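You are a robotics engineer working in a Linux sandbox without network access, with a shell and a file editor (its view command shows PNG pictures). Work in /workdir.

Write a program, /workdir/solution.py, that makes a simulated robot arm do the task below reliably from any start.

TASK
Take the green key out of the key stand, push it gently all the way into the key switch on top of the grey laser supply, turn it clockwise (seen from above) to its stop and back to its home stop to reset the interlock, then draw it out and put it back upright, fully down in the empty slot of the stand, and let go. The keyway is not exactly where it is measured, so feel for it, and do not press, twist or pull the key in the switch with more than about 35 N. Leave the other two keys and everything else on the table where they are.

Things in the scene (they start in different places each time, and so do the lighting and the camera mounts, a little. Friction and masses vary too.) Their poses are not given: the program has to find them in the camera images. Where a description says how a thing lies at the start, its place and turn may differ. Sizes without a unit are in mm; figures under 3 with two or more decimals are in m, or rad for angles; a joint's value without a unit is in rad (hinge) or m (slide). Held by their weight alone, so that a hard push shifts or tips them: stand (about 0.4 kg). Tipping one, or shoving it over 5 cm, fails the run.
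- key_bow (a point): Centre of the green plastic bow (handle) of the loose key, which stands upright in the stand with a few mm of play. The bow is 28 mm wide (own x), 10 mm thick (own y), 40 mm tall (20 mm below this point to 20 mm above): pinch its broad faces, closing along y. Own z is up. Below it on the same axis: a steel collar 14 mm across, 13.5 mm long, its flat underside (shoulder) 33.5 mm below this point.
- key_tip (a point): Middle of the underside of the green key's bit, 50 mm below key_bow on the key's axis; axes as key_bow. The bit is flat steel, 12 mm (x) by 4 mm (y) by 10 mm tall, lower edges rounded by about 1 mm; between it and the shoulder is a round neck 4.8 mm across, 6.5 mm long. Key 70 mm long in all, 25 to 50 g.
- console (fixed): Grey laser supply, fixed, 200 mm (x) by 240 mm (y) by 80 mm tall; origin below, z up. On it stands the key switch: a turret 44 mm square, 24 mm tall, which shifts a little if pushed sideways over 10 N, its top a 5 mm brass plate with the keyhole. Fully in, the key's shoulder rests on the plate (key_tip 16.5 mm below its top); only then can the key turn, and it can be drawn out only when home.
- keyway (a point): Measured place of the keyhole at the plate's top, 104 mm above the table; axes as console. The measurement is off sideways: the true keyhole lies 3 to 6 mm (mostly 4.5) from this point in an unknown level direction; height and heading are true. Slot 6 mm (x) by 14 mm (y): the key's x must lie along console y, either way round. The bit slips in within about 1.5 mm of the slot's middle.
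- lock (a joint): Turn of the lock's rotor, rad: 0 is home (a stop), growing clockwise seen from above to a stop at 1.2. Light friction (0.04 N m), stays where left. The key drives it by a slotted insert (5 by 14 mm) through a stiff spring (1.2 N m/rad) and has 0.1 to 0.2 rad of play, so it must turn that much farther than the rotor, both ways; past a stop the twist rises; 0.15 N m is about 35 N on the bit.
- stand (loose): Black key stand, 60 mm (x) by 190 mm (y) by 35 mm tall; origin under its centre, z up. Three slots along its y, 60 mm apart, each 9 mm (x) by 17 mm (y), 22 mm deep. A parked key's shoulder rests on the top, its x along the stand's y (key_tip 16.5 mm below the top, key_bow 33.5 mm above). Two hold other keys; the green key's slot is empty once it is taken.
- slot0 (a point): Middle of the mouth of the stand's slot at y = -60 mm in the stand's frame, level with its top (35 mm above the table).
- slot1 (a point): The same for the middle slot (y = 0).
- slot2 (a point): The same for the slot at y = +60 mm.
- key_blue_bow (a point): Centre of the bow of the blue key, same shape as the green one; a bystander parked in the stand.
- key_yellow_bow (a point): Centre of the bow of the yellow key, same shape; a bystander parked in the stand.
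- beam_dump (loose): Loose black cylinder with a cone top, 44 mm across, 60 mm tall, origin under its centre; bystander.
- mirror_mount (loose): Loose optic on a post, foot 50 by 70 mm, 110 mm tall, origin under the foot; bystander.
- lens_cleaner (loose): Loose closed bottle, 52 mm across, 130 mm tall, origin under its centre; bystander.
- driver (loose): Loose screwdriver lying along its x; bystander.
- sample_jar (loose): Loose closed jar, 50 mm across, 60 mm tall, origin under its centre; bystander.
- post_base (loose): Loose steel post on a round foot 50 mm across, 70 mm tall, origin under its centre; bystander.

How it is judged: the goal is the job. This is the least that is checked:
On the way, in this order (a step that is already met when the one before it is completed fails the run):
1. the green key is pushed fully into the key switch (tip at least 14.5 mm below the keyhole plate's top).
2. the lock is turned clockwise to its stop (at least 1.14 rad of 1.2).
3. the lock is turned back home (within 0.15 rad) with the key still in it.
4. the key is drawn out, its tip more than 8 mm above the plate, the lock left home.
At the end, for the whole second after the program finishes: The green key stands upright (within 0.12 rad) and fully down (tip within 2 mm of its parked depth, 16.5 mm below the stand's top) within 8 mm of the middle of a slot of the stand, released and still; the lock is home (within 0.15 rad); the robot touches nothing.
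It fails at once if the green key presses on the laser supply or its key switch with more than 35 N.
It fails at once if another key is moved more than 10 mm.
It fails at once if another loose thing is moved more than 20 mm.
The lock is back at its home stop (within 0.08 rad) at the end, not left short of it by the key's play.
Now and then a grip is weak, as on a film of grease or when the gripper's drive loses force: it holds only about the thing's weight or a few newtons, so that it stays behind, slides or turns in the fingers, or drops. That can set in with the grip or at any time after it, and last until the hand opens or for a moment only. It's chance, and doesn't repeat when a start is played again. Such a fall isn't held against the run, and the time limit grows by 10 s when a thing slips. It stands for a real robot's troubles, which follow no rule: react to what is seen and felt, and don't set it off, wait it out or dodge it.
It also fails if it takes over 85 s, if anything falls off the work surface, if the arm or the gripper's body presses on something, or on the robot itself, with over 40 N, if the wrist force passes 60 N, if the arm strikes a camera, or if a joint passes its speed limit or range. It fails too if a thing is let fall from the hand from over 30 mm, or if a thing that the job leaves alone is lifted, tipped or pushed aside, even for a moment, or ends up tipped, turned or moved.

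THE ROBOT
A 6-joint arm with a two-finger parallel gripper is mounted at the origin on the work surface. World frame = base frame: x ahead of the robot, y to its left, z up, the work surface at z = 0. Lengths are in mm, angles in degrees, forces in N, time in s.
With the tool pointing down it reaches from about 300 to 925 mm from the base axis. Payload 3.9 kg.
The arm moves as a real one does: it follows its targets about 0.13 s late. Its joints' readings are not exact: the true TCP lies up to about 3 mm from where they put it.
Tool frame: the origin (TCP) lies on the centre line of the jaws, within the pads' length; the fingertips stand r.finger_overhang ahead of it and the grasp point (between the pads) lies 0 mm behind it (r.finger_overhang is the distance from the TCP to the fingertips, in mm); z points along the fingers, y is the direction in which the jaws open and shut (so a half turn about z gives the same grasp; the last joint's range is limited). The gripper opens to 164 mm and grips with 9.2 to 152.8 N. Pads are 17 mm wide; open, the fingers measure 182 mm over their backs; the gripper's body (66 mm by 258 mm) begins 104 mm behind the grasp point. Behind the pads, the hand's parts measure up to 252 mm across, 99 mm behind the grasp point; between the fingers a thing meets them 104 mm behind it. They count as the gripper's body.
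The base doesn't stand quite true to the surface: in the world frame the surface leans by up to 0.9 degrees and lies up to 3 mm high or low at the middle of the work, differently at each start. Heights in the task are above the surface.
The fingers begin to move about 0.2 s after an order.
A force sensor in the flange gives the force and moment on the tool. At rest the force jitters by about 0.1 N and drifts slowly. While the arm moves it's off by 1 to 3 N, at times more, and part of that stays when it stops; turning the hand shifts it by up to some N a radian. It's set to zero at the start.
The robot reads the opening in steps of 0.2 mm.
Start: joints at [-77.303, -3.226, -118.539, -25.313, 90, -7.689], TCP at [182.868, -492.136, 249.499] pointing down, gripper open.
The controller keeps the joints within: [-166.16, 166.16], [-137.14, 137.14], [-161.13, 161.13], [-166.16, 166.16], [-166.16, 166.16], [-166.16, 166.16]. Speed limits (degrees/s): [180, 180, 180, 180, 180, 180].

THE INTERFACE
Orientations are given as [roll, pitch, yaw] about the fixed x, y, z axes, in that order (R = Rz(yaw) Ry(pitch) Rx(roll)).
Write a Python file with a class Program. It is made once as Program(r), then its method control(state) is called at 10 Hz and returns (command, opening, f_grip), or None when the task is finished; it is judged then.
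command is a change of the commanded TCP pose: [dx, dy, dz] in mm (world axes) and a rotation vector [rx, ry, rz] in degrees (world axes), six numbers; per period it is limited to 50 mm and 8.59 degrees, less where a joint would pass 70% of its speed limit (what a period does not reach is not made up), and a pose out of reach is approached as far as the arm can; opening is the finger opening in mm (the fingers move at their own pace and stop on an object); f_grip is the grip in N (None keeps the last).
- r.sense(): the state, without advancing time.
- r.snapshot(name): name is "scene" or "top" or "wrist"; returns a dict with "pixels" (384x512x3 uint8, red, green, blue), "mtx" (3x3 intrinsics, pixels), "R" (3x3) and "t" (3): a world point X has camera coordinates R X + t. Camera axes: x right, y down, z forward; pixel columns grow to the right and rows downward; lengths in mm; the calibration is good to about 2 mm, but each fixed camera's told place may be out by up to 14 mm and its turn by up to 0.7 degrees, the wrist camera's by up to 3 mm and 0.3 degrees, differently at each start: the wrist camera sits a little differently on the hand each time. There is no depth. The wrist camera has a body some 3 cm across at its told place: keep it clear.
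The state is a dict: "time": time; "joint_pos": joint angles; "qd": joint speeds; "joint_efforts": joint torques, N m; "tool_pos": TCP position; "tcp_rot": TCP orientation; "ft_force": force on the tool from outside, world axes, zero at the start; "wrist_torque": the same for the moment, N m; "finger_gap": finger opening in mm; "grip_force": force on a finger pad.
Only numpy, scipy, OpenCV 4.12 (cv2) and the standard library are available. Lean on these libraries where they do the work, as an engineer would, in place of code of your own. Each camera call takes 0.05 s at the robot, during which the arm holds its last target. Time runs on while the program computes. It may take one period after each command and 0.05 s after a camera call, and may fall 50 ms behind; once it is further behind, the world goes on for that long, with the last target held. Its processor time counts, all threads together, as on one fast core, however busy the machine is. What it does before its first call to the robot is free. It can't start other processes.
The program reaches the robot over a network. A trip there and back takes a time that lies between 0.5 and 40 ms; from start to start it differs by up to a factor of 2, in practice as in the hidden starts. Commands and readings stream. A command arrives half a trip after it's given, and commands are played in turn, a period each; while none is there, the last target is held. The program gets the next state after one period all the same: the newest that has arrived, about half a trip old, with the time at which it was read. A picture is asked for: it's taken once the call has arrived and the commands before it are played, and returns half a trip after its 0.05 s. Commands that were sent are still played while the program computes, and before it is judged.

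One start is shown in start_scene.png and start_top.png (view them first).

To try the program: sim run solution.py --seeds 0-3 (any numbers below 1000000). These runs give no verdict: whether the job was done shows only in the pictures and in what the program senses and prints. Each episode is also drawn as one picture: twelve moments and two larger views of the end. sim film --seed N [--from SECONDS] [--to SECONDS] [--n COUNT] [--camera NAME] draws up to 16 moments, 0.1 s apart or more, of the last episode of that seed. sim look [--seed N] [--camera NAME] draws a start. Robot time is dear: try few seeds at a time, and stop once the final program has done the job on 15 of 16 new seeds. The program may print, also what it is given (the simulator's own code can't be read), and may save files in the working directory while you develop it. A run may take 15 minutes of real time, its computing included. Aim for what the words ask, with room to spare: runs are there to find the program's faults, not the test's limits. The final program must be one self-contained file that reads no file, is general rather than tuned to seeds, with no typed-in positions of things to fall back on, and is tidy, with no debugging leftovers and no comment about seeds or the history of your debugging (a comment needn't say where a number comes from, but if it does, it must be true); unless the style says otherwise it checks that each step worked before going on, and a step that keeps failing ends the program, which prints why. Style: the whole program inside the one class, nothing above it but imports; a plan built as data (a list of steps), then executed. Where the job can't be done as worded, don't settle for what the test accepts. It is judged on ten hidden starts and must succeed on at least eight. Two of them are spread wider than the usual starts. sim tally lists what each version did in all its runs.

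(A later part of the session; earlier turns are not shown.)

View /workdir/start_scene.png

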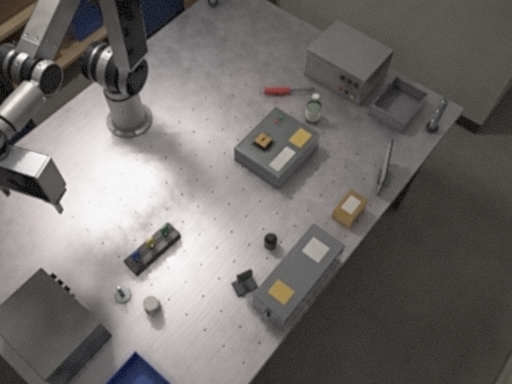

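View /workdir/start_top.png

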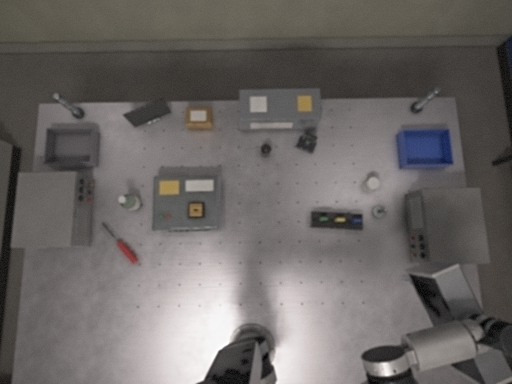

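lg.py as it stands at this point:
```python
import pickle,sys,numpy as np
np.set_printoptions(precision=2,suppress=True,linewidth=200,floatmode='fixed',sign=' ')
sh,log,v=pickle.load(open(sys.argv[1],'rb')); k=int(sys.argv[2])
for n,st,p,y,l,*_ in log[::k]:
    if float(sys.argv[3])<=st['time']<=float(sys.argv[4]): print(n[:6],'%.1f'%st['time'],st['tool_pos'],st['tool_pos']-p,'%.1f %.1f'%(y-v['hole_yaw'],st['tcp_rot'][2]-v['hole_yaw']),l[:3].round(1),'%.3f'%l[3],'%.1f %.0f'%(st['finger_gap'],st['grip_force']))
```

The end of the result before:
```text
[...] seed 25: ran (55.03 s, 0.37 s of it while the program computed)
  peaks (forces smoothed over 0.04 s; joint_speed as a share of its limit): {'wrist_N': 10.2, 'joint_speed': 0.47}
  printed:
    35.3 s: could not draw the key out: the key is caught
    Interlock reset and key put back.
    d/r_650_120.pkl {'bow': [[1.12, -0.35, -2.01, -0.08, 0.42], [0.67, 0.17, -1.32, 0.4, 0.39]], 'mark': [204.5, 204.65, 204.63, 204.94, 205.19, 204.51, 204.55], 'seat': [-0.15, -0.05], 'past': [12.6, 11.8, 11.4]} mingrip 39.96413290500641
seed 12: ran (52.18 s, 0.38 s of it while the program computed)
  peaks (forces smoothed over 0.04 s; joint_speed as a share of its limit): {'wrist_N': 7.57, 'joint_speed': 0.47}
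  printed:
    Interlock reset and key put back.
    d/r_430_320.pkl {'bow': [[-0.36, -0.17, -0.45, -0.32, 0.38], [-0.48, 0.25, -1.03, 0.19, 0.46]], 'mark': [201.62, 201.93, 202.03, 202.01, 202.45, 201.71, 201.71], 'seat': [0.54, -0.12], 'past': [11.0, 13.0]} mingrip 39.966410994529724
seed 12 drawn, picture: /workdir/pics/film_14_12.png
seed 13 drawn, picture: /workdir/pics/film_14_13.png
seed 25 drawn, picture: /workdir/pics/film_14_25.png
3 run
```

```bash
cd /workdir; python3 lg.py d/r_590_320.pkl 2 15.5 25.5; python3 lg.py d/r_650_120.pkl 1 26 36.5;echo; python3 lg.py d/r_590_320.pkl 1 49 52;python3 lg.py d/r_590_320.pkl 1 56 59; python3 lg.py d/r_430_320.pkl 1 36 40
```

```text
grip t 15.6 [ 525.87 -264.65   69.78] [ 0.03 -0.30  2.65] 16.2 16.2 [-0.70 -0.40  0.10] -0.006 36.0 0
grip t 15.8 [ 525.98 -264.74   67.76] [ 0.14 -0.39  0.63] 16.2 16.2 [-0.30 -0.10  0.50] -0.002 36.0 0
grip t 16.0 [ 525.98 -264.74   67.69] [ 0.14 -0.40  0.56] 16.2 16.2 [-0.40  0.00  0.60] -0.009 36.0 0
grip t 16.2 [ 526.00 -264.74   67.67] [ 0.16 -0.40  0.54] 16.2 16.2 [-0.40  0.00  0.30] 0.002 12.6 0
grip t 16.4 [ 525.95 -264.72   67.59] [ 0.10 -0.38  0.46] 16.2 16.2 [-0.40 -0.00  0.50] 0.001 9.8 40
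lift t 16.7 [ 525.96 -264.74   67.63] [ 0.12 -0.40  0.50] 16.2 16.2 [-0.80 -0.00  0.80] -0.009 10.0 1
lift t 16.9 [ 525.90 -264.73   67.57] [ 0.05 -0.39 -1.46] 16.2 16.2 [ 0.10  0.20 -0.30] 0.003 10.0 1
lift t 17.1 [ 525.25 -264.32   68.24] [-0.60  0.03 -4.69] 16.2 16.2 [ 0.30 -0.20 -0.50] 0.013 10.0 1
lift t 17.3 [ 525.41 -264.42   72.41] [-0.44 -0.08 -6.22] 16.2 16.2 [-0.30  0.20 -0.40] -0.007 10.0 1
lift t 17.5 [ 525.80 -264.64   78.34] [-0.05 -0.30 -6.28] 16.2 16.2 [-0.40 -0.20 -0.50] -0.005 10.0 1
lift t 17.7 [ 525.90 -264.69   84.44] [ 0.06 -0.35 -6.19] 16.2 16.2 [-0.20  0.10 -0.80] -0.000 10.0 1
lift t 17.9 [ 526.00 -264.78   90.10] [ 0.16 -0.44 -0.53] 16.2 16.2 [-0.60 -0.30 -0.00] -0.012 10.0 1
lift t 18.2 [ 525.94 -264.60   91.02] [ 0.06 -1.19  0.39] 16.2 16.2 [-0.30 -0.40 -0.70] -0.015 10.0 1
lift t 18.4 [ 526.32 -264.12   91.39] [ 0.45 -0.71  0.77] 16.2 16.2 [-0.30 -0.00 -0.80] -0.014 10.0 1
lift t 18.6 [ 526.33 -264.06   91.43] [ 0.45 -0.65  1.80] 16.2 16.2 [-0.10 -0.30  0.40] 0.002 10.0 1
lift t 18.8 [ 526.26 -264.03   91.04] [ 0.39 -0.62  2.41] 16.2 16.2 [ 0.40 -0.30  0.70] -0.003 10.0 1
lift t 19.0 [ 526.06 -263.86   89.54] [ 0.19 -0.44  1.91] 16.2 16.2 [ 0.10 -0.50  0.40] 0.014 10.0 1
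lift t 19.2 [ 525.95 -263.84   88.26] [ 0.08 -0.42  1.63] 16.2 16.2 [ 0.60 -0.60  0.70] 0.019 10.0 1
lift t 19.4 [ 525.96 -263.80   87.21] [ 0.08 -0.39  1.59] 16.2 16.2 [ 0.30 -0.20  0.80] 0.015 10.0 1
lift t 19.6 [ 525.97 -263.81   86.21] [ 0.10 -0.40  1.58] 16.2 16.2 [ 0.70  0.00  0.80] 0.013 10.0 1
lift t 19.8 [ 525.97 -263.84   85.22] [ 0.09 -0.42  1.59] 16.2 16.2 [ 0.80 -0.00  1.10] 0.008 10.0 1
lift t 20.0 [ 525.94 -263.84   84.21] [ 0.07 -0.43  1.58] 16.2 16.2 [ 0.30  0.20  1.30] 0.003 10.0 1
lift t 20.2 [ 525.94 -263.81   83.19] [ 0.07 -0.39  1.56] 16.2 16.2 [ 0.20 -0.20  1.10] 0.017 10.0 1
lift t 20.4 [ 525.92 -263.84   82.20] [ 0.05 -0.42  1.58] 16.2 16.2 [ 0.80 -0.10  1.20] 0.019 10.0 1
lift t 20.6 [ 525.92 -263.83   81.17] [ 0.04 -0.41  1.54] 16.2 16.2 [ 0.90 -0.40  1.00] 0.019 10.0 1
lift t 20.8 [ 525.91 -263.81   80.17] [ 0.03 -0.40  1.54] 16.2 16.2 [ 0.30 -1.00  1.10] 0.003 10.0 1
lift t 21.0 [ 525.95 -263.79   79.18] [ 0.08 -0.38  1.55] 16.2 16.2 [ 0.60 -0.40  1.00] 0.009 10.0 1
lift t 21.2 [ 525.95 -263.81   78.22] [ 0.08 -0.40  1.59] 16.2 16.2 [ 0.60 -0.30  0.80] 0.006 10.0 1
lift t 21.4 [ 525.93 -263.82   77.17] [ 0.05 -0.41  1.54] 16.2 16.2 [ 0.30 -0.10  0.90] 0.018 10.0 1
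lift t 21.6 [ 525.98 -263.79   76.23] [ 0.11 -0.38  1.60] 16.2 16.2 [ 0.10 -0.20  1.20] 0.004 10.0 1
lift t 21.8 [ 525.96 -263.78   75.20] [ 0.09 -0.37  1.57] 16.2 16.2 [ 0.00 -0.30  1.50] 0.001 10.0 1
lift t 22.0 [ 525.98 -263.77   74.22] [ 0.11 -0.36  1.59] 16.2 16.2 [ 0.50 -0.20  1.70] 0.018 10.0 1
lift t 22.2 [ 525.99 -263.77   73.21] [ 0.11 -0.35  1.59] 16.2 16.2 [ 0.80 -0.20  1.10] 0.036 10.0 1
lift t 22.4 [ 525.94 -263.80   72.19] [ 0.07 -0.39  1.56] 16.2 16.2 [ 0.90 -0.10  1.30] 0.017 10.0 1
lift t 22.6 [ 526.00 -263.78   71.23] [ 0.12 -0.36  1.60] 16.2 16.2 [ 0.40 -0.20  1.30] 0.012 10.0 1
lift t 22.8 [ 525.98 -263.80   70.23] [ 0.11 -0.39  1.60] 16.2 16.2 [ 0.60 -0.10  0.80] 0.013 10.0 1
lift t 23.0 [ 525.98 -263.76   69.20] [ 0.11 -0.35  1.57] 16.2 16.2 [ 0.50  0.10  1.00] 0.016 10.0 1
lift t 23.2 [ 525.99 -263.77   68.22] [ 0.11 -0.36  1.59] 16.2 16.2 [-0.10 -0.50  0.80] 0.003 10.0 1
lift t 23.4 [ 525.97 -263.76   67.22] [ 0.10 -0.35  1.59] 16.2 16.2 [ 0.30 -0.10  0.80] 0.011 10.0 1
lift t 23.6 [ 525.97 -263.77   66.21] [ 0.10 -0.35  1.58] 16.2 16.2 [ 0.10 -0.10  1.20] -0.000 10.0 1
lift t 23.8 [ 525.97 -263.79   65.20] [ 0.10 -0.37  1.57] 16.2 16.2 [ 0.30 -0.20  0.80] 0.005 10.0 1
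lift t 24.0 [ 525.96 -263.79   64.18] [ 0.09 -0.38  1.56] 16.2 16.2 [-0.30 -0.10  0.90] -0.012 10.0 1
lift t 24.2 [ 525.96 -263.76   63.43] [ 0.09 -0.34 -0.45] 16.2 16.2 [-0.40 -0.20  0.50] -0.006 10.0 1
lift t 24.4 [ 525.70 -263.58   63.54] [-0.17 -0.17 -0.35] 16.2 16.2 [ 0.20 -0.30  0.50] -0.004 10.0 1
lift t 24.6 [ 525.66 -263.55   63.93] [-0.22 -0.14  0.05] 16.2 16.2 [ 0.30 -0.70  0.20] 0.002 10.0 1
locate 24.8 [ 525.63 -263.54   64.00] [-0.25 -0.13  0.11] 16.2 16.2 [ 0.00 -0.60  0.50] 0.009 10.0 1
locate 25.0 [ 525.82 -263.67   64.23] [-0.05 -0.26  0.34] 16.2 16.2 [-0.10 -0.30  0.50] -0.000 19.1 0
locate 25.2 [ 525.92 -263.75   64.33] [ 0.05 -0.34  0.44] 16.2 16.2 [-0.20 -0.20  0.30] 0.000 35.6 0
locate 25.4 [ 525.80 -263.73   64.83] [ -0.07  -0.31 -13.38] 16.2 16.2 [ 0.30 -0.60 -0.30] 0.013 36.0 0
turn t 26.1 [ 646.79  120.48  134.81] [ 0.16  0.09 -0.23] -19.1 -8.7 [-4.30  0.60  9.50] 0.043 9.8 40
turn t 26.2 [ 646.81  120.50  134.84] [ 0.18  0.12 -0.20] -24.6 -13.0 [-4.70  0.10  9.50] 0.050 9.8 40
turn t 26.3 [ 646.81  120.46  134.83] [ 0.17  0.08 -0.21] -30.4 -18.0 [-4.20  1.30  9.10] 0.061 9.8 40
turn t 26.4 [ 646.80  120.48  134.82] [ 0.16  0.10 -0.22] -36.3 -23.4 [-3.90  1.00  9.10] 0.068 9.8 40
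turn t 26.5 [ 646.83  120.45  134.83] [ 0.20  0.06 -0.21] -42.1 -29.1 [-3.30  1.10  8.40] 0.062 9.8 40
turn t 26.6 [ 646.81  120.41  134.83] [ 0.18  0.03 -0.22] -47.7 -34.9 [-3.60  0.10  8.40] 0.047 9.8 40
turn t 26.7 [ 646.82  120.46  134.81] [ 0.18  0.07 -0.23] -52.8 -40.7 [-3.50  0.40  8.10] 0.060 9.8 40
turn t 26.8 [ 646.85  120.46  134.85] [ 0.21  0.08 -0.19] -57.4 -46.3 [-2.90  0.20  8.80] 0.062 9.8 40
turn t 26.9 [ 646.82  120.43  134.83] [ 0.19  0.05 -0.22] -61.3 -51.5 [-2.70 -0.60  8.40] 0.056 9.8 40
turn t 27.0 [ 646.82  120.45  134.81] [ 0.19  0.07 -0.23] -64.2 -56.1 [-2.60  0.20  8.80] 0.042 9.8 40
turn t 27.1 [ 646.81  120.43  134.84] [ 0.17  0.04 -0.21] -66.1 -60.1 [-2.10 -1.10  8.30] 0.057 9.8 40
turn t 27.2 [ 646.84  120.47  134.84] [ 0.21  0.09 -0.20] -66.8 -63.2 [-1.70 -0.70  8.30] 0.051 9.8 40
turn t 27.3 [ 646.82  120.43  134.82] [ 0.19  0.05 -0.22] -67.8 -65.3 [-2.40 -0.60  7.90] 0.031 9.8 40
turn t 27.4 [ 646.84  120.44  134.83] [ 0.20  0.05 -0.21] -68.8 -66.5 [-1.80 -0.50  8.00] 0.040 9.8 40
turn t 27.5 [ 646.85  120.45  134.85] [ 0.21  0.06 -0.19] -69.8 -67.5 [-1.60 -0.50  7.50] 0.061 9.8 40
turn t 27.6 [ 646.85  120.38  134.84] [ 0.22 -0.00 -0.20] -70.8 -68.5 [-1.70 -0.80  7.70] 0.054 9.8 40
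turn t 27.7 [ 646.82  120.42  134.80] [ 0.18  0.04 -0.25] -71.8 -69.5 [-1.80 -0.50  7.50] 0.058 9.8 40
turn t 27.8 [ 646.80  120.41  134.82] [ 0.17  0.02 -0.22] -72.8 -70.5 [-1.70 -1.10  7.90] 0.062 9.8 40
turn t 27.9 [ 646.82  120.44  134.81] [ 0.19  0.06 -0.23] -73.8 -71.5 [-2.20 -0.80  8.40] 0.061 9.8 40
turn t 28.0 [ 646.85  120.42  134.84] [ 0.21  0.04 -0.21] -74.8 -72.5 [-2.00 -1.20  7.70] 0.060 9.8 40
turn t 28.1 [ 646.85  120.46  134.87] [ 0.21  0.07 -0.17] -75.8 -73.5 [-1.90 -0.60  8.10] 0.048 9.8 40
turn t 28.2 [ 646.85  120.38  134.83] [ 0.21 -0.00 -0.21] -76.2 -74.5 [-2.10 -0.40  7.70] 0.048 9.8 40
turn t 28.3 [ 646.86  120.37  134.86] [ 0.23 -0.01 -0.19] -76.6 -75.4 [-2.40 -0.40  7.70] 0.048 9.8 40
turn t 28.4 [ 646.85  120.40  134.83] [ 0.21  0.01 -0.22] -77.0 -76.0 [-2.20 -0.80  8.00] 0.050 9.8 40
turn t 28.5 [ 646.85  120.39  134.85] [ 0.22  0.01 -0.19] -77.4 -76.4 [-2.20 -0.80  8.00] 0.045 9.8 40
turn t 28.6 [ 646.82  120.42  134.80] [ 0.19  0.04 -0.24] -77.8 -76.9 [-1.90 -0.90  7.80] 0.043 9.8 40
turn t 28.7 [ 646.83  120.40  134.83] [ 0.19  0.02 -0.21] -78.2 -77.3 [-1.90 -0.60  8.10] 0.042 9.8 40
turn t 28.8 [ 646.84  120.41  134.86] [ 0.21  0.03 -0.18] -78.6 -77.7 [-1.60 -0.60  7.40] 0.053 9.8 40
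turn t 28.9 [ 646.82  120.40  134.83] [ 0.18  0.02 -0.21] -79.0 -78.1 [-1.50 -0.40  7.80] 0.044 9.8 40
turn t 29.0 [ 646.86  120.33  134.85] [ 0.23 -0.05 -0.19] -79.4 -78.5 [-2.20 -1.10  7.80] 0.057 9.8 40
turn t 29.1 [ 646.85  120.38  134.87] [ 0.22  0.00 -0.17] -79.8 -78.9 [-2.10 -0.80  8.00] 0.055 9.8 40
turn t 29.2 [ 646.86  120.35  134.87] [ 0.23 -0.03 -0.17] -80.2 -79.3 [-1.60 -0.50  8.10] 0.065 9.8 40
turn t 29.3 [ 646.82  120.38  134.82] [ 0.18 -0.01 -0.22] -80.6 -79.7 [-1.90 -0.50  7.40] 0.073 9.8 40
turn t 29.4 [ 646.83  120.39  134.82] [ 0.19  0.01 -0.23] -81.0 -80.1 [-1.40 -1.10  7.30] 0.078 9.8 40
turn t 29.5 [ 646.84  120.39  134.87] [ 0.20  0.01 -0.17] -81.4 -80.5 [-1.40 -1.20  8.00] 0.077 9.8 40
turn t 29.6 [ 646.89  120.38  134.89] [ 0.25 -0.00 -0.16] -80.8 -80.9 [-1.60 -1.00  7.90] 0.088 9.8 40
turn t 29.7 [ 646.83  120.36  134.81] [ 0.20 -0.02 -0.23] -79.1 -81.1 [-2.00 -0.80  8.00] 0.081 9.8 40
turn t 29.8 [ 646.85  120.38  134.84] [ 0.21 -0.00 -0.20] -76.5 -80.7 [-2.00 -1.60  8.20] 0.059 9.8 40
turn t 29.9 [ 646.86  120.34  134.85] [ 0.22 -0.04 -0.20] -73.1 -79.3 [-1.70 -1.30  7.80] 0.045 9.8 40
turn t 30.0 [ 646.82  120.40  134.82] [ 0.19  0.02 -0.22] -69.0 -77.0 [-1.50 -1.10  8.00] 0.014 9.8 40
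turn t 30.1 [ 646.84  120.42  134.83] [ 0.20  0.04 -0.21] -64.2 -73.8 [-1.10 -0.70  7.20] -0.018 9.8 40
turn t 30.2 [ 646.81  120.41  134.81] [ 0.17  0.03 -0.23] -59.0 -69.8 [-0.50 -0.40  6.90] -0.010 9.8 40
turn t 30.3 [ 646.82  120.40  134.83] [ 0.19  0.01 -0.21] -53.4 -65.2 [-0.20 -0.30  7.40] -0.014 9.8 40
turn t 30.4 [ 646.84  120.41  134.85] [ 0.21  0.03 -0.19] -47.6 -60.2 [-0.50 -1.00  7.80] -0.053 9.8 40
turn t 30.5 [ 646.86  120.39  134.85] [ 0.22  0.01 -0.20] -41.7 -54.7 [ 0.20 -1.00  7.50] -0.059 9.8 40
turn t 30.6 [ 646.85  120.40  134.84] [ 0.21  0.01 -0.20] -35.7 -49.0 [-0.10  0.30  7.50] -0.054 9.8 40
turn t 30.7 [ 646.84  120.38  134.84] [ 0.20 -0.00 -0.20] -29.9 -43.1 [ 0.10  0.80  7.20] -0.061 9.8 40
turn t 30.8 [ 646.87  120.44  134.86] [ 0.23  0.06 -0.18] -24.4 -37.2 [-0.20  1.30  7.70] -0.045 9.8 40
turn t 30.9 [ 646.85  120.46  134.83] [ 0.21  0.08 -0.21] -19.1 -31.4 [-1.10  0.40  7.70] -0.065 9.8 40
turn t 31.0 [ 646.85  120.52  134.84] [ 0.21  0.13 -0.20] -14.4 -25.8 [-1.20  0.60  7.40] -0.052 9.8 40
turn t 31.1 [ 646.83  120.53  134.82] [ 0.19  0.15 -0.22] -10.3 -20.6 [-1.50  1.80  7.90] -0.053 9.8 40
turn t 31.2 [ 646.83  120.51  134.84] [ 0.19  0.13 -0.20] -6.8 -15.7 [-2.30  1.30  8.10] -0.049 9.8 40
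turn t 31.3 [ 646.82  120.55  134.83] [ 0.19  0.17 -0.21] -4.2 -11.5 [-2.40  0.80  8.20] -0.047 9.8 40
turn t 31.4 [ 646.86  120.52  134.86] [ 0.22  0.14 -0.19] -2.6 -7.9 [-3.00  2.00  8.60] -0.065 9.8 40
turn t 31.5 [ 646.81  120.59  134.83] [ 0.18  0.21 -0.21] -2.0 -5.2 [-2.60  1.10  8.90] -0.051 9.8 40
turn t 31.6 [ 646.82  120.57  134.83] [ 0.18  0.18 -0.21] -1.0 -3.3 [-2.60  1.40  8.30] -0.038 9.8 40
turn t 31.7 [ 646.81  120.59  134.85] [ 0.18  0.20 -0.19] 0.0 -2.3 [-2.40  1.30  8.10] -0.060 9.8 40
turn t 31.8 [ 646.81  120.54  134.84] [ 0.18  0.16 -0.20] 1.0 -1.3 [-3.20  1.40  8.10] -0.058 9.8 40
turn t 31.9 [ 646.86  120.58  134.88] [ 0.22  0.20 -0.16] 2.0 -0.3 [-3.30  1.50  7.60] -0.053 9.8 40
turn t 32.0 [ 646.83  120.56  134.84] [ 0.19  0.18 -0.20] 3.0 0.7 [-3.20  1.40  8.30] -0.046 9.8 40
turn t 32.1 [ 646.80  120.57  134.83] [ 0.17  0.18 -0.21] 4.0 1.7 [-2.90  1.90  8.20] -0.050 9.8 40
turn t 32.2 [ 646.80  120.61  134.82] [ 0.17  0.22 -0.22] 5.0 2.7 [-2.40  1.20  8.40] -0.060 9.8 40
turn t 32.3 [ 646.80  120.59  134.80] [ 0.17  0.21 -0.24] 6.0 3.7 [-2.30  1.50  8.60] -0.052 9.8 40
turn t 32.4 [ 646.83  120.54  134.84] [ 0.19  0.16 -0.21] 7.0 4.7 [-3.10  1.00  8.80] -0.054 9.8 40
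turn t 32.5 [ 646.83  120.59  134.85] [ 0.19  0.21 -0.19] 7.4 5.7 [-2.90  1.70  9.00] -0.053 9.8 40
turn t 32.6 [ 646.81  120.64  134.85] [ 0.17  0.26 -0.19] 7.8 6.6 [-3.00  1.20  9.10] -0.055 9.8 40
turn t 32.7 [ 646.81  120.61  134.80] [ 0.17  0.23 -0.24] 8.2 7.2 [-3.20  1.50  9.10] -0.068 9.8 40
turn t 32.8 [ 646.78  120.59  134.79] [ 0.15  0.21 -0.25] 8.6 7.6 [-3.10  1.10  9.10] -0.062 9.8 40
turn t 32.9 [ 646.82  120.58  134.82] [ 0.18  0.20 -0.22] 9.0 8.0 [-3.20  1.20  9.40] -0.062 9.8 40
turn t 33.0 [ 646.81  120.62  134.84] [ 0.17  0.24 -0.20] 9.4 8.4 [-3.10  1.50  9.40] -0.054 9.8 40
turn t 33.1 [ 646.78  120.61  134.79] [ 0.14  0.22 -0.25] 9.8 8.8 [-3.40  1.20  9.20] -0.055 9.8 40
turn t 33.2 [ 646.79  120.62  134.82] [ 0.15  0.24 -0.22] 10.2 9.2 [-3.30  1.70  9.00] -0.070 9.8 40
turn t 33.3 [ 646.80  120.59  134.82] [ 0.16  0.21 -0.22] 10.6 9.6 [-3.10  1.40  8.90] -0.075 9.8 40
turn t 33.4 [ 646.80  120.57  134.81] [ 0.16  0.18 -0.23] 11.0 10.0 [-3.40  1.40  9.20] -0.077 9.8 40
turn t 33.5 [ 646.79  120.60  134.81] [ 0.15  0.22 -0.23] 11.4 10.4 [-3.20  1.10  8.90] -0.086 9.8 40
turn t 33.6 [ 646.78  120.59  134.80] [ 0.14  0.21 -0.24] 11.8 10.8 [-3.30  1.20  9.40] -0.092 9.8 40
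turn t 33.7 [ 646.80  120.59  134.82] [ 0.16  0.21 -0.22] 10.6 11.2 [-3.40  1.90  9.40] -0.098 9.8 40
turn t 33.8 [ 646.77  120.59  134.81] [ 0.14  0.20 -0.23] 7.6 11.4 [-3.30  0.90  9.60] -0.078 9.8 40
turn t 33.9 [ 646.78  120.59  134.80] [ 0.14  0.21 -0.24] 4.2 10.4 [-3.40  1.60  9.90] -0.039 9.8 40
turn t 34.0 [ 646.79  120.58  134.82] [ 0.16  0.20 -0.23] 1.2 8.0 [-2.80  1.40  9.40] -0.008 9.8 40
turn t 34.1 [ 646.79  120.59  134.82] [ 0.15  0.21 -0.22] 0.0 5.0 [-2.30  1.10  9.60] 0.008 9.8 40
turn t 34.2 [ 646.81  120.56  134.83] [ 0.17  0.17 -0.21] 0.0 2.2 [-0.40  0.50  8.70] 0.010 9.8 40
draw t 34.3 [ 646.82  120.58  134.84] [ 0.18  0.20 -0.20] 0.0 0.7 [-0.30  0.70  8.50] 0.019 9.8 40
draw t 34.4 [ 646.82  120.55  134.83] [ 0.19  0.17 -0.21] 0.0 0.2 [-0.60  0.10  8.10] 0.009 9.8 40
draw t 34.5 [ 646.81  120.56  134.82] [ 0.17  0.18 -0.72] 0.0 0.1 [-0.10  0.00  0.30] -0.001 9.8 40
draw t 34.6 [ 646.82  120.60  134.91] [ 0.18  0.22 -1.14] 0.0 0.0 [-0.10  0.00 -1.30] 0.004 9.8 40
draw t 34.7 [ 646.63  120.58  134.91] [-0.01  0.20 -1.63] 0.0 0.0 [ 1.60 -0.10 -3.80] -0.004 9.8 40
draw t 34.8 [ 646.20  120.54  134.99] [-0.43  0.16 -0.06] 0.0 0.0 [ 1.90 -0.00 -7.10] -0.005 9.8 40
draw t 34.9 [ 646.06  120.40  135.14] [-0.58  0.02  0.10] 0.0 0.0 [ 2.40  0.10 -8.40] 0.001 9.8 40
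draw t 35.0 [ 646.13  120.32  135.20] [-0.51 -0.06  0.16] 0.0 0.0 [ 1.60 -0.30 -8.30] 0.005 9.8 40
draw t 35.1 [ 646.39  120.29  135.39] [-0.24 -0.10  0.35] 0.0 0.0 [ 0.70  0.20 -8.60] -0.011 9.8 40
draw t 35.2 [ 646.50  120.32  135.44] [-0.14 -0.07  0.40] 0.0 0.0 [ 0.70 -0.00 -8.50] -0.009 9.8 40
draw t 35.3 [ 646.58  120.28  135.46] [-0.06 -0.10  0.42] 0.0 0.0 [ 0.70 -0.10 -9.00] -0.005 9.8 40
draw t 35.4 [ 646.61  120.24  135.39] [-0.02 -0.15  0.35] 0.0 -0.0 [ 0.70 -0.10 -9.10] -0.010 9.8 40
draw t 35.5 [ 646.58  120.26  135.28] [-0.06 -0.13  0.24] 0.0 0.0 [ 0.70 -0.10 -8.60] -0.005 9.8 40
turn t 35.6 [ 646.63  120.23  135.26] [-0.00 -0.15  0.22] -1.7 0.0 [ 0.90  0.10 -8.70] -0.013 9.8 40
turn t 35.7 [ 646.59  120.26  135.17] [-0.05 -0.13  0.13] -5.9 -0.3 [ 0.70 -0.10 -8.20] 0.003 9.8 40
turn t 35.8 [ 646.62  120.24  135.20] [-0.01 -0.15  0.16] -11.8 -1.9 [ 0.50 -0.30 -9.20] 0.007 9.8 40
turn t 35.9 [ 646.60  120.28  135.17] [-0.03 -0.10  0.13] -18.2 -5.5 [-0.40  1.00 -9.00] 0.013 9.8 40
turn t 36.0 [ 646.60  120.27  135.20] [-0.04 -0.11  0.15] -24.1 -10.8 [-1.10  0.70 -7.80] 0.054 9.8 40
turn t 36.1 [ 646.58  120.29  135.16] [-0.06 -0.09  0.12] -28.3 -16.7 [-1.30  0.70 -8.60] 0.049 9.8 40
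turn t 36.2 [ 646.61  120.26  135.19] [-0.02 -0.12  0.15] -30.0 -22.4 [-0.70  0.80 -8.90] 0.041 9.8 40
turn t 36.3 [ 646.62  120.25  135.20] [-0.02 -0.14  0.16] -28.4 -26.8 [-2.00  0.30 -8.70] 0.025 9.8 40
turn t 36.4 [ 646.61  120.29  135.23] [-0.02 -0.10  0.19] -24.4 -28.8 [-1.70  0.50 -8.90] 0.022 9.8 40
turn t 36.5 [ 646.59  120.27  135.15] [-0.04 -0.12  0.11] -19.0 -28.1 [-1.30  0.10 -9.20] 0.009 9.8 40

turn t 49.0 [ 587.81  319.94  138.61] [ 0.01 -0.14 -0.21] 9.0 8.1 [ 0.10  1.30  6.60] -0.035 9.8 40
turn t 49.1 [ 587.80  319.94  138.63] [ 0.01 -0.15 -0.19] 9.4 8.5 [-0.30  1.10  6.10] -0.038 9.8 40
turn t 49.2 [ 587.77  319.96  138.61] [-0.02 -0.12 -0.21] 9.8 8.9 [ 0.30  0.30  6.60] -0.040 9.8 40
turn t 49.3 [ 587.74  319.97  138.57] [-0.05 -0.11 -0.25] 10.2 9.3 [ 0.40  0.80  5.80] -0.034 9.8 40
turn t 49.4 [ 587.76  319.95  138.61] [-0.04 -0.13 -0.21] 10.6 9.7 [ 0.20  0.50  6.10] -0.059 9.8 40
turn t 49.5 [ 587.78  319.93  138.60] [-0.02 -0.15 -0.22] 11.0 10.1 [ 0.10  0.40  6.40] -0.053 9.8 40
turn t 49.6 [ 587.79  319.97  138.64] [-0.01 -0.11 -0.18] 11.4 10.5 [ 0.20  0.80  6.40] -0.068 9.8 40
turn t 49.7 [ 587.75  319.93  138.58] [-0.04 -0.15 -0.24] 10.2 10.9 [ 0.20  0.70  6.40] -0.068 9.8 40
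turn t 49.8 [ 587.80  319.94  138.60] [ 0.00 -0.14 -0.22] 7.4 11.1 [ 0.00  0.80  6.60] -0.059 9.8 40
turn t 49.9 [ 587.75  319.96  138.58] [-0.05 -0.13 -0.24] 4.0 10.1 [ 0.50  0.30  6.30] -0.032 9.8 40
turn t 50.0 [ 587.79  319.95  138.60] [-0.01 -0.13 -0.21] 1.2 7.8 [ 0.90 -0.30  6.20] -0.003 9.8 40
turn t 50.1 [ 587.77  319.95  138.59] [-0.03 -0.13 -0.23] 0.0 4.8 [ 0.10  0.10  6.10] 0.012 9.8 40
turn t 50.2 [ 587.75  319.93  138.56] [-0.05 -0.15 -0.26] 0.0 2.2 [-0.50 -0.20  6.20] -0.005 9.8 40
draw t 50.3 [ 587.77  319.93  138.58] [-0.02 -0.15 -0.24] 0.0 0.7 [ 0.50 -0.20  6.60] 0.003 9.8 40
draw t 50.4 [ 587.80  319.94  138.61] [-0.00 -0.14 -0.21] 0.0 0.2 [-0.10 -0.20  6.60] -0.000 9.8 40
draw t 50.5 [ 587.79  319.93  138.62] [-0.00 -0.15 -0.70] 0.0 0.1 [ 0.00 -0.10 -0.10] 0.001 9.8 40
draw t 50.6 [ 587.77  319.95  138.64] [-0.03 -0.13 -1.17] 0.0 0.1 [ 0.30  0.20 -1.30] 0.007 9.8 40
draw t 50.7 [ 587.45  319.79  138.63] [-0.35 -0.29 -1.69] 0.0 0.0 [ 0.90  0.00 -3.10] 0.004 9.8 40
draw t 50.8 [ 587.15  319.61  138.84] [-0.65 -0.47  0.02] 0.0 0.0 [ 2.30 -0.40 -7.20] 0.010 9.8 40
draw t 50.9 [ 587.23  319.70  139.35] [-0.57 -0.38  0.53] 0.0 0.0 [ 1.00  0.10 -6.20] 0.010 9.8 40
draw t 51.0 [ 587.32  319.71  139.42] [-0.48 -0.37  0.61] 0.0 0.0 [ 0.70  0.00 -6.90] 0.013 9.8 40
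draw t 51.1 [ 587.59  319.87  139.66] [-0.20 -0.21  0.84] 0.0 0.0 [ 0.00  0.40 -6.50] 0.006 9.8 40
draw t 51.2 [ 587.72  319.89  139.73] [-0.08 -0.19  0.91] 0.0 0.0 [ 0.00  0.20 -6.90] 0.003 9.8 40
draw t 51.3 [ 587.82  319.87  139.70] [ 0.02 -0.21  0.88] 0.0 0.0 [ 0.00  0.20 -6.90] -0.003 9.8 40
draw t 51.4 [ 587.88  319.80  139.58] [ 0.08 -0.28  0.76] 0.0 0.0 [-0.30  0.30 -6.60] 0.006 9.8 40
draw t 51.5 [ 587.95  319.70  139.50] [ 0.16 -0.38  0.68] 0.0 0.0 [-0.30  0.40 -6.70] -0.010 9.8 40
turn t 51.6 [ 587.94  319.69  139.42] [ 0.14 -0.39  0.60] -1.7 0.0 [-0.60  0.80 -6.70] -0.005 9.8 40
turn t 51.7 [ 587.95  319.71  139.42] [ 0.16 -0.38  0.60] -5.9 -0.3 [ 0.10  0.80 -6.80] 0.011 9.8 40
turn t 51.8 [ 587.95  319.67  139.34] [ 0.15 -0.41  0.52] -11.8 -1.9 [-0.10 -0.10 -6.80] 0.011 9.8 40
turn t 51.9 [ 587.86  319.83  139.28] [ 0.07 -0.25  0.46] -18.2 -5.5 [-2.00 -0.40 -6.00] 0.036 9.8 40
draw t 56.0 [ 587.59  319.15  139.05] [-0.21 -0.93 -1.77] 0.0 -0.0 [ 0.80 -0.10  0.00] 0.001 9.8 40
draw t 56.1 [ 587.33  319.06  139.37] [-0.47 -1.02 -1.95] 0.0 -0.0 [ 0.90 -0.40 -0.60] 0.007 9.8 40
draw t 56.2 [ 587.38  319.18  140.18] [-0.41 -0.90 -1.64] 0.0 -0.0 [ 0.90 -0.20 -0.40] 0.021 9.8 40
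draw t 56.3 [ 587.61  319.31  141.09] [-0.18 -0.77 -1.23] 0.0 -0.0 [ 0.90 -0.00 -0.30] 0.007 9.8 40
draw t 56.4 [ 587.74  319.37  141.87] [-0.05 -0.71 -0.95] 0.0 -0.0 [ 0.10 -0.20 -0.30] -0.005 9.8 40
draw t 56.5 [ 587.84  319.44  142.51] [ 0.05 -0.64 -0.81] 0.0 -0.0 [ 0.30  0.00 -0.60] 0.002 9.8 40
draw t 56.6 [ 587.91  319.50  143.12] [ 0.11 -0.58 -1.20] 0.0 -0.0 [ 0.60 -0.30 -0.30] -0.000 9.8 40
draw t 56.7 [ 587.90  319.51  143.69] [ 0.10 -0.58 -2.13] 0.0 -0.0 [ 0.10 -0.60 -0.40] 0.004 9.8 40
draw t 56.8 [ 587.91  319.52  144.65] [ 0.12 -0.56 -3.17] 0.0 -0.0 [ 0.40 -0.80 -0.40] -0.004 9.8 40
draw t 56.9 [ 587.93  319.51  146.02] [ 0.13 -0.58 -4.30] 0.0 -0.0 [ 0.50 -0.70 -0.20] 0.014 9.8 40
draw t 57.0 [ 587.95  319.49  147.95] [ 0.15 -0.59 -5.37] 0.0 -0.0 [ 0.70 -0.10 -0.20] 0.006 9.8 40
draw t 57.1 [ 587.96  319.49  150.36] [ 0.16 -0.59 -5.96] 0.0 -0.0 [ 0.50 -0.20 -0.00] 0.007 9.8 40
draw t 57.2 [ 587.98  319.53  153.23] [ 0.18 -0.55 -6.09] 0.0 -0.0 [ 1.10 -0.30 -0.60] 0.011 9.8 40
draw t 57.3 [ 587.98  319.52  156.19] [ 0.19 -0.56 -6.12] 0.0 -0.0 [ 0.40 -0.30 -0.20] 0.008 9.8 40
draw t 57.4 [ 587.93  319.62  159.17] [ 0.13 -0.46 -3.15] 0.0 -0.0 [ 0.30 -0.20 -0.70] 0.007 9.8 40
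draw t 57.5 [ 587.97  319.67  161.82] [ 0.17 -0.41 -0.50] 0.0 -0.0 [ 0.90 -0.20  0.20] 0.012 9.8 40
put th 57.6 [ 587.95  319.74  162.68] [ 0.15 -0.34 -4.07] 0.0 0.0 [ 0.60 -0.20 -0.40] -0.001 9.8 40
put th 57.8 [ 587.70  319.56  163.16] [ -0.10  -0.52 -14.19] 0.0 -0.0 [ 1.20 -0.20 -1.20] 0.003 9.8 40
put th 57.9 [ 587.56  319.52  167.02] [ -0.23  -0.56 -22.95] 0.0 -0.0 [ 0.40 -0.40 -1.00] -0.010 9.8 40
put th 58.0 [ 587.74  319.63  176.08] [ -0.05  -0.45 -24.48] 0.0 -0.0 [-0.20 -0.40 -1.40] 0.005 9.8 40
put th 58.1 [ 588.09  319.78  187.91] [  0.29  -0.30 -17.09] 0.0 -0.0 [ 0.30 -0.30 -0.20] -0.002 9.8 40
put th 58.2 [ 588.33  319.85  198.38] [-1.01  3.76 -6.62] 0.1 -0.0 [ 1.10 -0.20  1.40] 0.004 9.8 40
put th 58.3 [ 588.26  319.70  204.02] [-5.38 15.08 -0.98] 0.4 -0.0 [-0.40  0.50  1.00] -0.017 9.8 40
put th 58.4 [ 589.31  316.20  205.31] [-10.66  29.85   0.31] 0.9 0.2 [-0.50  1.60 -0.60] -0.004 9.8 40
put th 58.5 [ 593.57  306.21  206.11] [-13.94  44.24   1.11] 1.6 0.5 [ 0.40  1.70  1.40] 0.003 9.8 40
put th 58.6 [ 599.11  289.13  205.69] [-16.22  56.91   0.69] 2.3 0.9 [-0.80  0.90  0.10] -0.014 9.8 40
put th 58.7 [ 606.38  266.27  205.75] [-16.15  68.42   0.75] 3.2 1.5 [ 0.20  1.20  1.20] -0.030 9.8 40
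put th 58.8 [ 614.08  237.89  205.75] [-14.19  78.15   0.75] 4.2 2.2 [-0.60  0.60  0.60] 0.005 9.8 40
put th 58.9 [ 621.40  204.73  205.69] [-10.47  85.93   0.69] 5.3 3.1 [ 0.20  0.90 -0.50] 0.002 9.8 40
put th 59.0 [ 627.48  167.64  205.74] [-5.33 91.58  0.74] 6.4 4.0 [ 0.70  1.30  0.40] -0.007 9.8 40
draw t 36.1 [ 432.93  321.91  136.14] [ 0.06 -0.47 -0.04] 0.0 0.1 [ 0.10 -0.10  0.10] -0.002 9.8 40
draw t 36.2 [ 432.89  321.85  136.09] [ 0.01 -0.53 -0.59] 0.0 0.0 [ 0.00 -0.00 -0.10] 0.002 9.8 40
draw t 36.3 [ 432.79  321.84  136.31] [-0.08 -0.54 -0.87] 0.0 0.0 [ 0.40  0.20 -0.30] -0.012 9.8 40
draw t 36.4 [ 432.47  321.65  136.46] [-0.40 -0.73 -1.21] 0.0 -0.0 [ 0.60  0.20 -0.40] -0.026 9.8 40
draw t 36.5 [ 432.33  321.48  136.79] [-0.54 -0.90 -1.38] 0.0 -0.0 [ 0.70  0.20 -0.30] -0.007 9.8 40
draw t 36.6 [ 432.50  321.59  137.52] [-0.37 -0.80 -1.16] 0.0 -0.0 [ 0.60 -0.20 -0.20] -0.023 9.8 40
draw t 36.7 [ 432.73  321.69  138.25] [-0.14 -0.69 -0.93] 0.0 -0.0 [ 0.60 -0.30 -0.30] 0.002 9.8 40
draw t 36.8 [ 432.84  321.76  138.86] [-0.03 -0.62 -0.82] 0.0 -0.0 [ 0.40 -0.00 -0.50] -0.000 9.8 40
draw t 36.9 [ 432.90  321.83  139.42] [ 0.02 -0.56 -0.75] 0.0 -0.0 [ 0.70 -0.20 -0.80] 0.001 9.8 40
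draw t 37.0 [ 432.96  321.84  139.94] [ 0.08 -0.55 -1.23] 0.0 -0.0 [ 0.80 -0.10 -0.20] 0.004 9.8 40
draw t 37.1 [ 432.98  321.83  140.54] [ 0.11 -0.55 -2.14] 0.0 -0.0 [ 0.70 -0.10 -0.10] 0.012 9.8 40
draw t 37.2 [ 432.97  321.83  141.40] [ 0.09 -0.55 -3.28] 0.0 -0.0 [ 0.60  0.10 -0.80] 0.001 9.8 40
draw t 37.3 [ 432.98  321.82  142.76] [ 0.11 -0.56 -4.42] 0.0 -0.0 [ 0.80 -0.30 -0.40] -0.005 9.8 40
draw t 37.4 [ 432.99  321.85  144.65] [ 0.12 -0.53 -5.52] 0.0 -0.0 [ 0.20 -0.60 -0.60] 0.002 9.8 40
draw t 37.5 [ 433.01  321.85  147.03] [ 0.13 -0.53 -6.14] 0.0 -0.0 [ 0.40  0.20 -0.40] -0.011 9.8 40
draw t 37.6 [ 433.01  321.84  149.82] [ 0.14 -0.54 -6.35] 0.0 -0.0 [ 0.30 -0.30 -0.80] -0.004 9.8 40
draw t 37.7 [ 433.03  321.87  152.82] [ 0.16 -0.52 -6.36] 0.0 -0.0 [ 0.60 -0.20 -0.40] -0.000 9.8 40
draw t 37.8 [ 433.01  321.87  155.80] [ 0.13 -0.51 -3.38] 0.0 -0.0 [ 0.40 -0.20 -0.30] 0.002 9.8 40
draw t 37.9 [ 433.07  321.91  158.50] [ 0.19 -0.47 -0.67] 0.0 -0.0 [ 0.50 -0.40 -0.70] -0.012 9.8 40
put th 38.0 [ 433.09  321.92  159.51] [ 0.21 -0.46 -4.43] 0.0 -0.0 [ 0.40 -0.20 -0.80] -0.005 9.8 40
put th 38.1 [ 432.83  321.78  159.96] [ -0.05  -0.60 -15.35] 0.0 -0.0 [ 0.40  0.10 -1.70] -0.005 9.8 40
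put th 38.2 [ 432.73  321.67  163.72] [ -0.15  -0.72 -25.15] 0.0 -0.0 [ 0.20 -0.30 -2.30] -0.003 9.8 40
put th 38.3 [ 432.90  321.79  173.00] [  0.02  -0.60 -27.23] 0.0 -0.0 [ 0.60 -0.10 -1.40] 0.001 9.8 40
put th 38.4 [ 433.20  321.91  185.30] [  0.32  -0.47 -19.70] 0.0 -0.0 [-0.00  0.60 -0.30] -0.009 9.8 40
put th 38.5 [ 433.39  322.06  196.72] [-1.91  2.36 -8.28] -0.0 -0.0 [ 0.40 -0.40  0.30] -0.010 9.8 40
put th 38.6 [ 433.45  322.06  203.39] [-8.74 10.15 -1.61] -0.1 -0.0 [-0.40  0.80  0.90] 0.007 9.8 40
put th 38.7 [ 435.12  319.78  205.06] [-17.71  20.53   0.06] -0.3 -0.0 [-0.70  1.20  0.00] 0.006 9.8 40
put th 38.8 [ 440.78  313.26  205.81] [-25.63  31.41   0.81] -0.5 -0.1 [-1.50  0.90 -0.20] 0.010 9.8 40
put th 38.9 [ 450.41  301.96  205.95] [-31.62  42.09   0.95] -0.7 -0.2 [-1.10  1.40  0.30] 0.004 9.8 40
put th 39.0 [ 463.02  286.00  205.87] [-35.71  52.51   0.87] -1.0 -0.4 [-0.50  0.40 -0.30] 0.007 9.8 40
put th 39.1 [ 477.93  265.51  205.86] [-37.65  62.55   0.86] -1.3 -0.6 [-0.60  1.00 -0.90] -0.004 9.8 40
put th 39.2 [ 494.21  240.66  205.83] [-37.44  72.00   0.83] -1.6 -0.9 [ 0.30  0.90 -0.00] -0.013 9.8 40
put th 39.3 [ 510.94  211.54  205.84] [-35.18  80.44   0.84] -2.0 -1.2 [ 0.90  0.20 -0.10] -0.021 9.8 40
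put th 39.4 [ 527.22  178.56  205.88] [-31.05  87.59   0.88] -2.3 -1.5 [ 0.40  0.70  0.00] -0.008 9.8 40
put th 39.5 [ 542.10  142.12  205.83] [-25.50  93.07   0.83] -2.7 -1.9 [ 0.60  1.20 -1.20] -0.010 9.8 40
put th 39.6 [ 555.00  102.93  205.90] [-18.77  96.69   0.90] -3.1 -2.2 [ 0.90 -0.50  0.50] -0.001 9.8 40
put th 39.7 [ 565.18   61.70  205.90] [-11.47  98.19   0.90] -3.4 -2.6 [ 0.30  0.30  1.00] 0.001 9.8 40
put th 39.8 [ 572.28   19.30  205.83] [-4.12 97.47  0.83] -3.8 -3.0 [ 2.00  0.40  0.50] -0.013 9.8 40
put th 39.9 [576.22 -23.38 205.91] [  2.84  94.41   0.91] -4.1 -3.3 [ 0.60  0.60  0.20] -0.018 9.8 40
```

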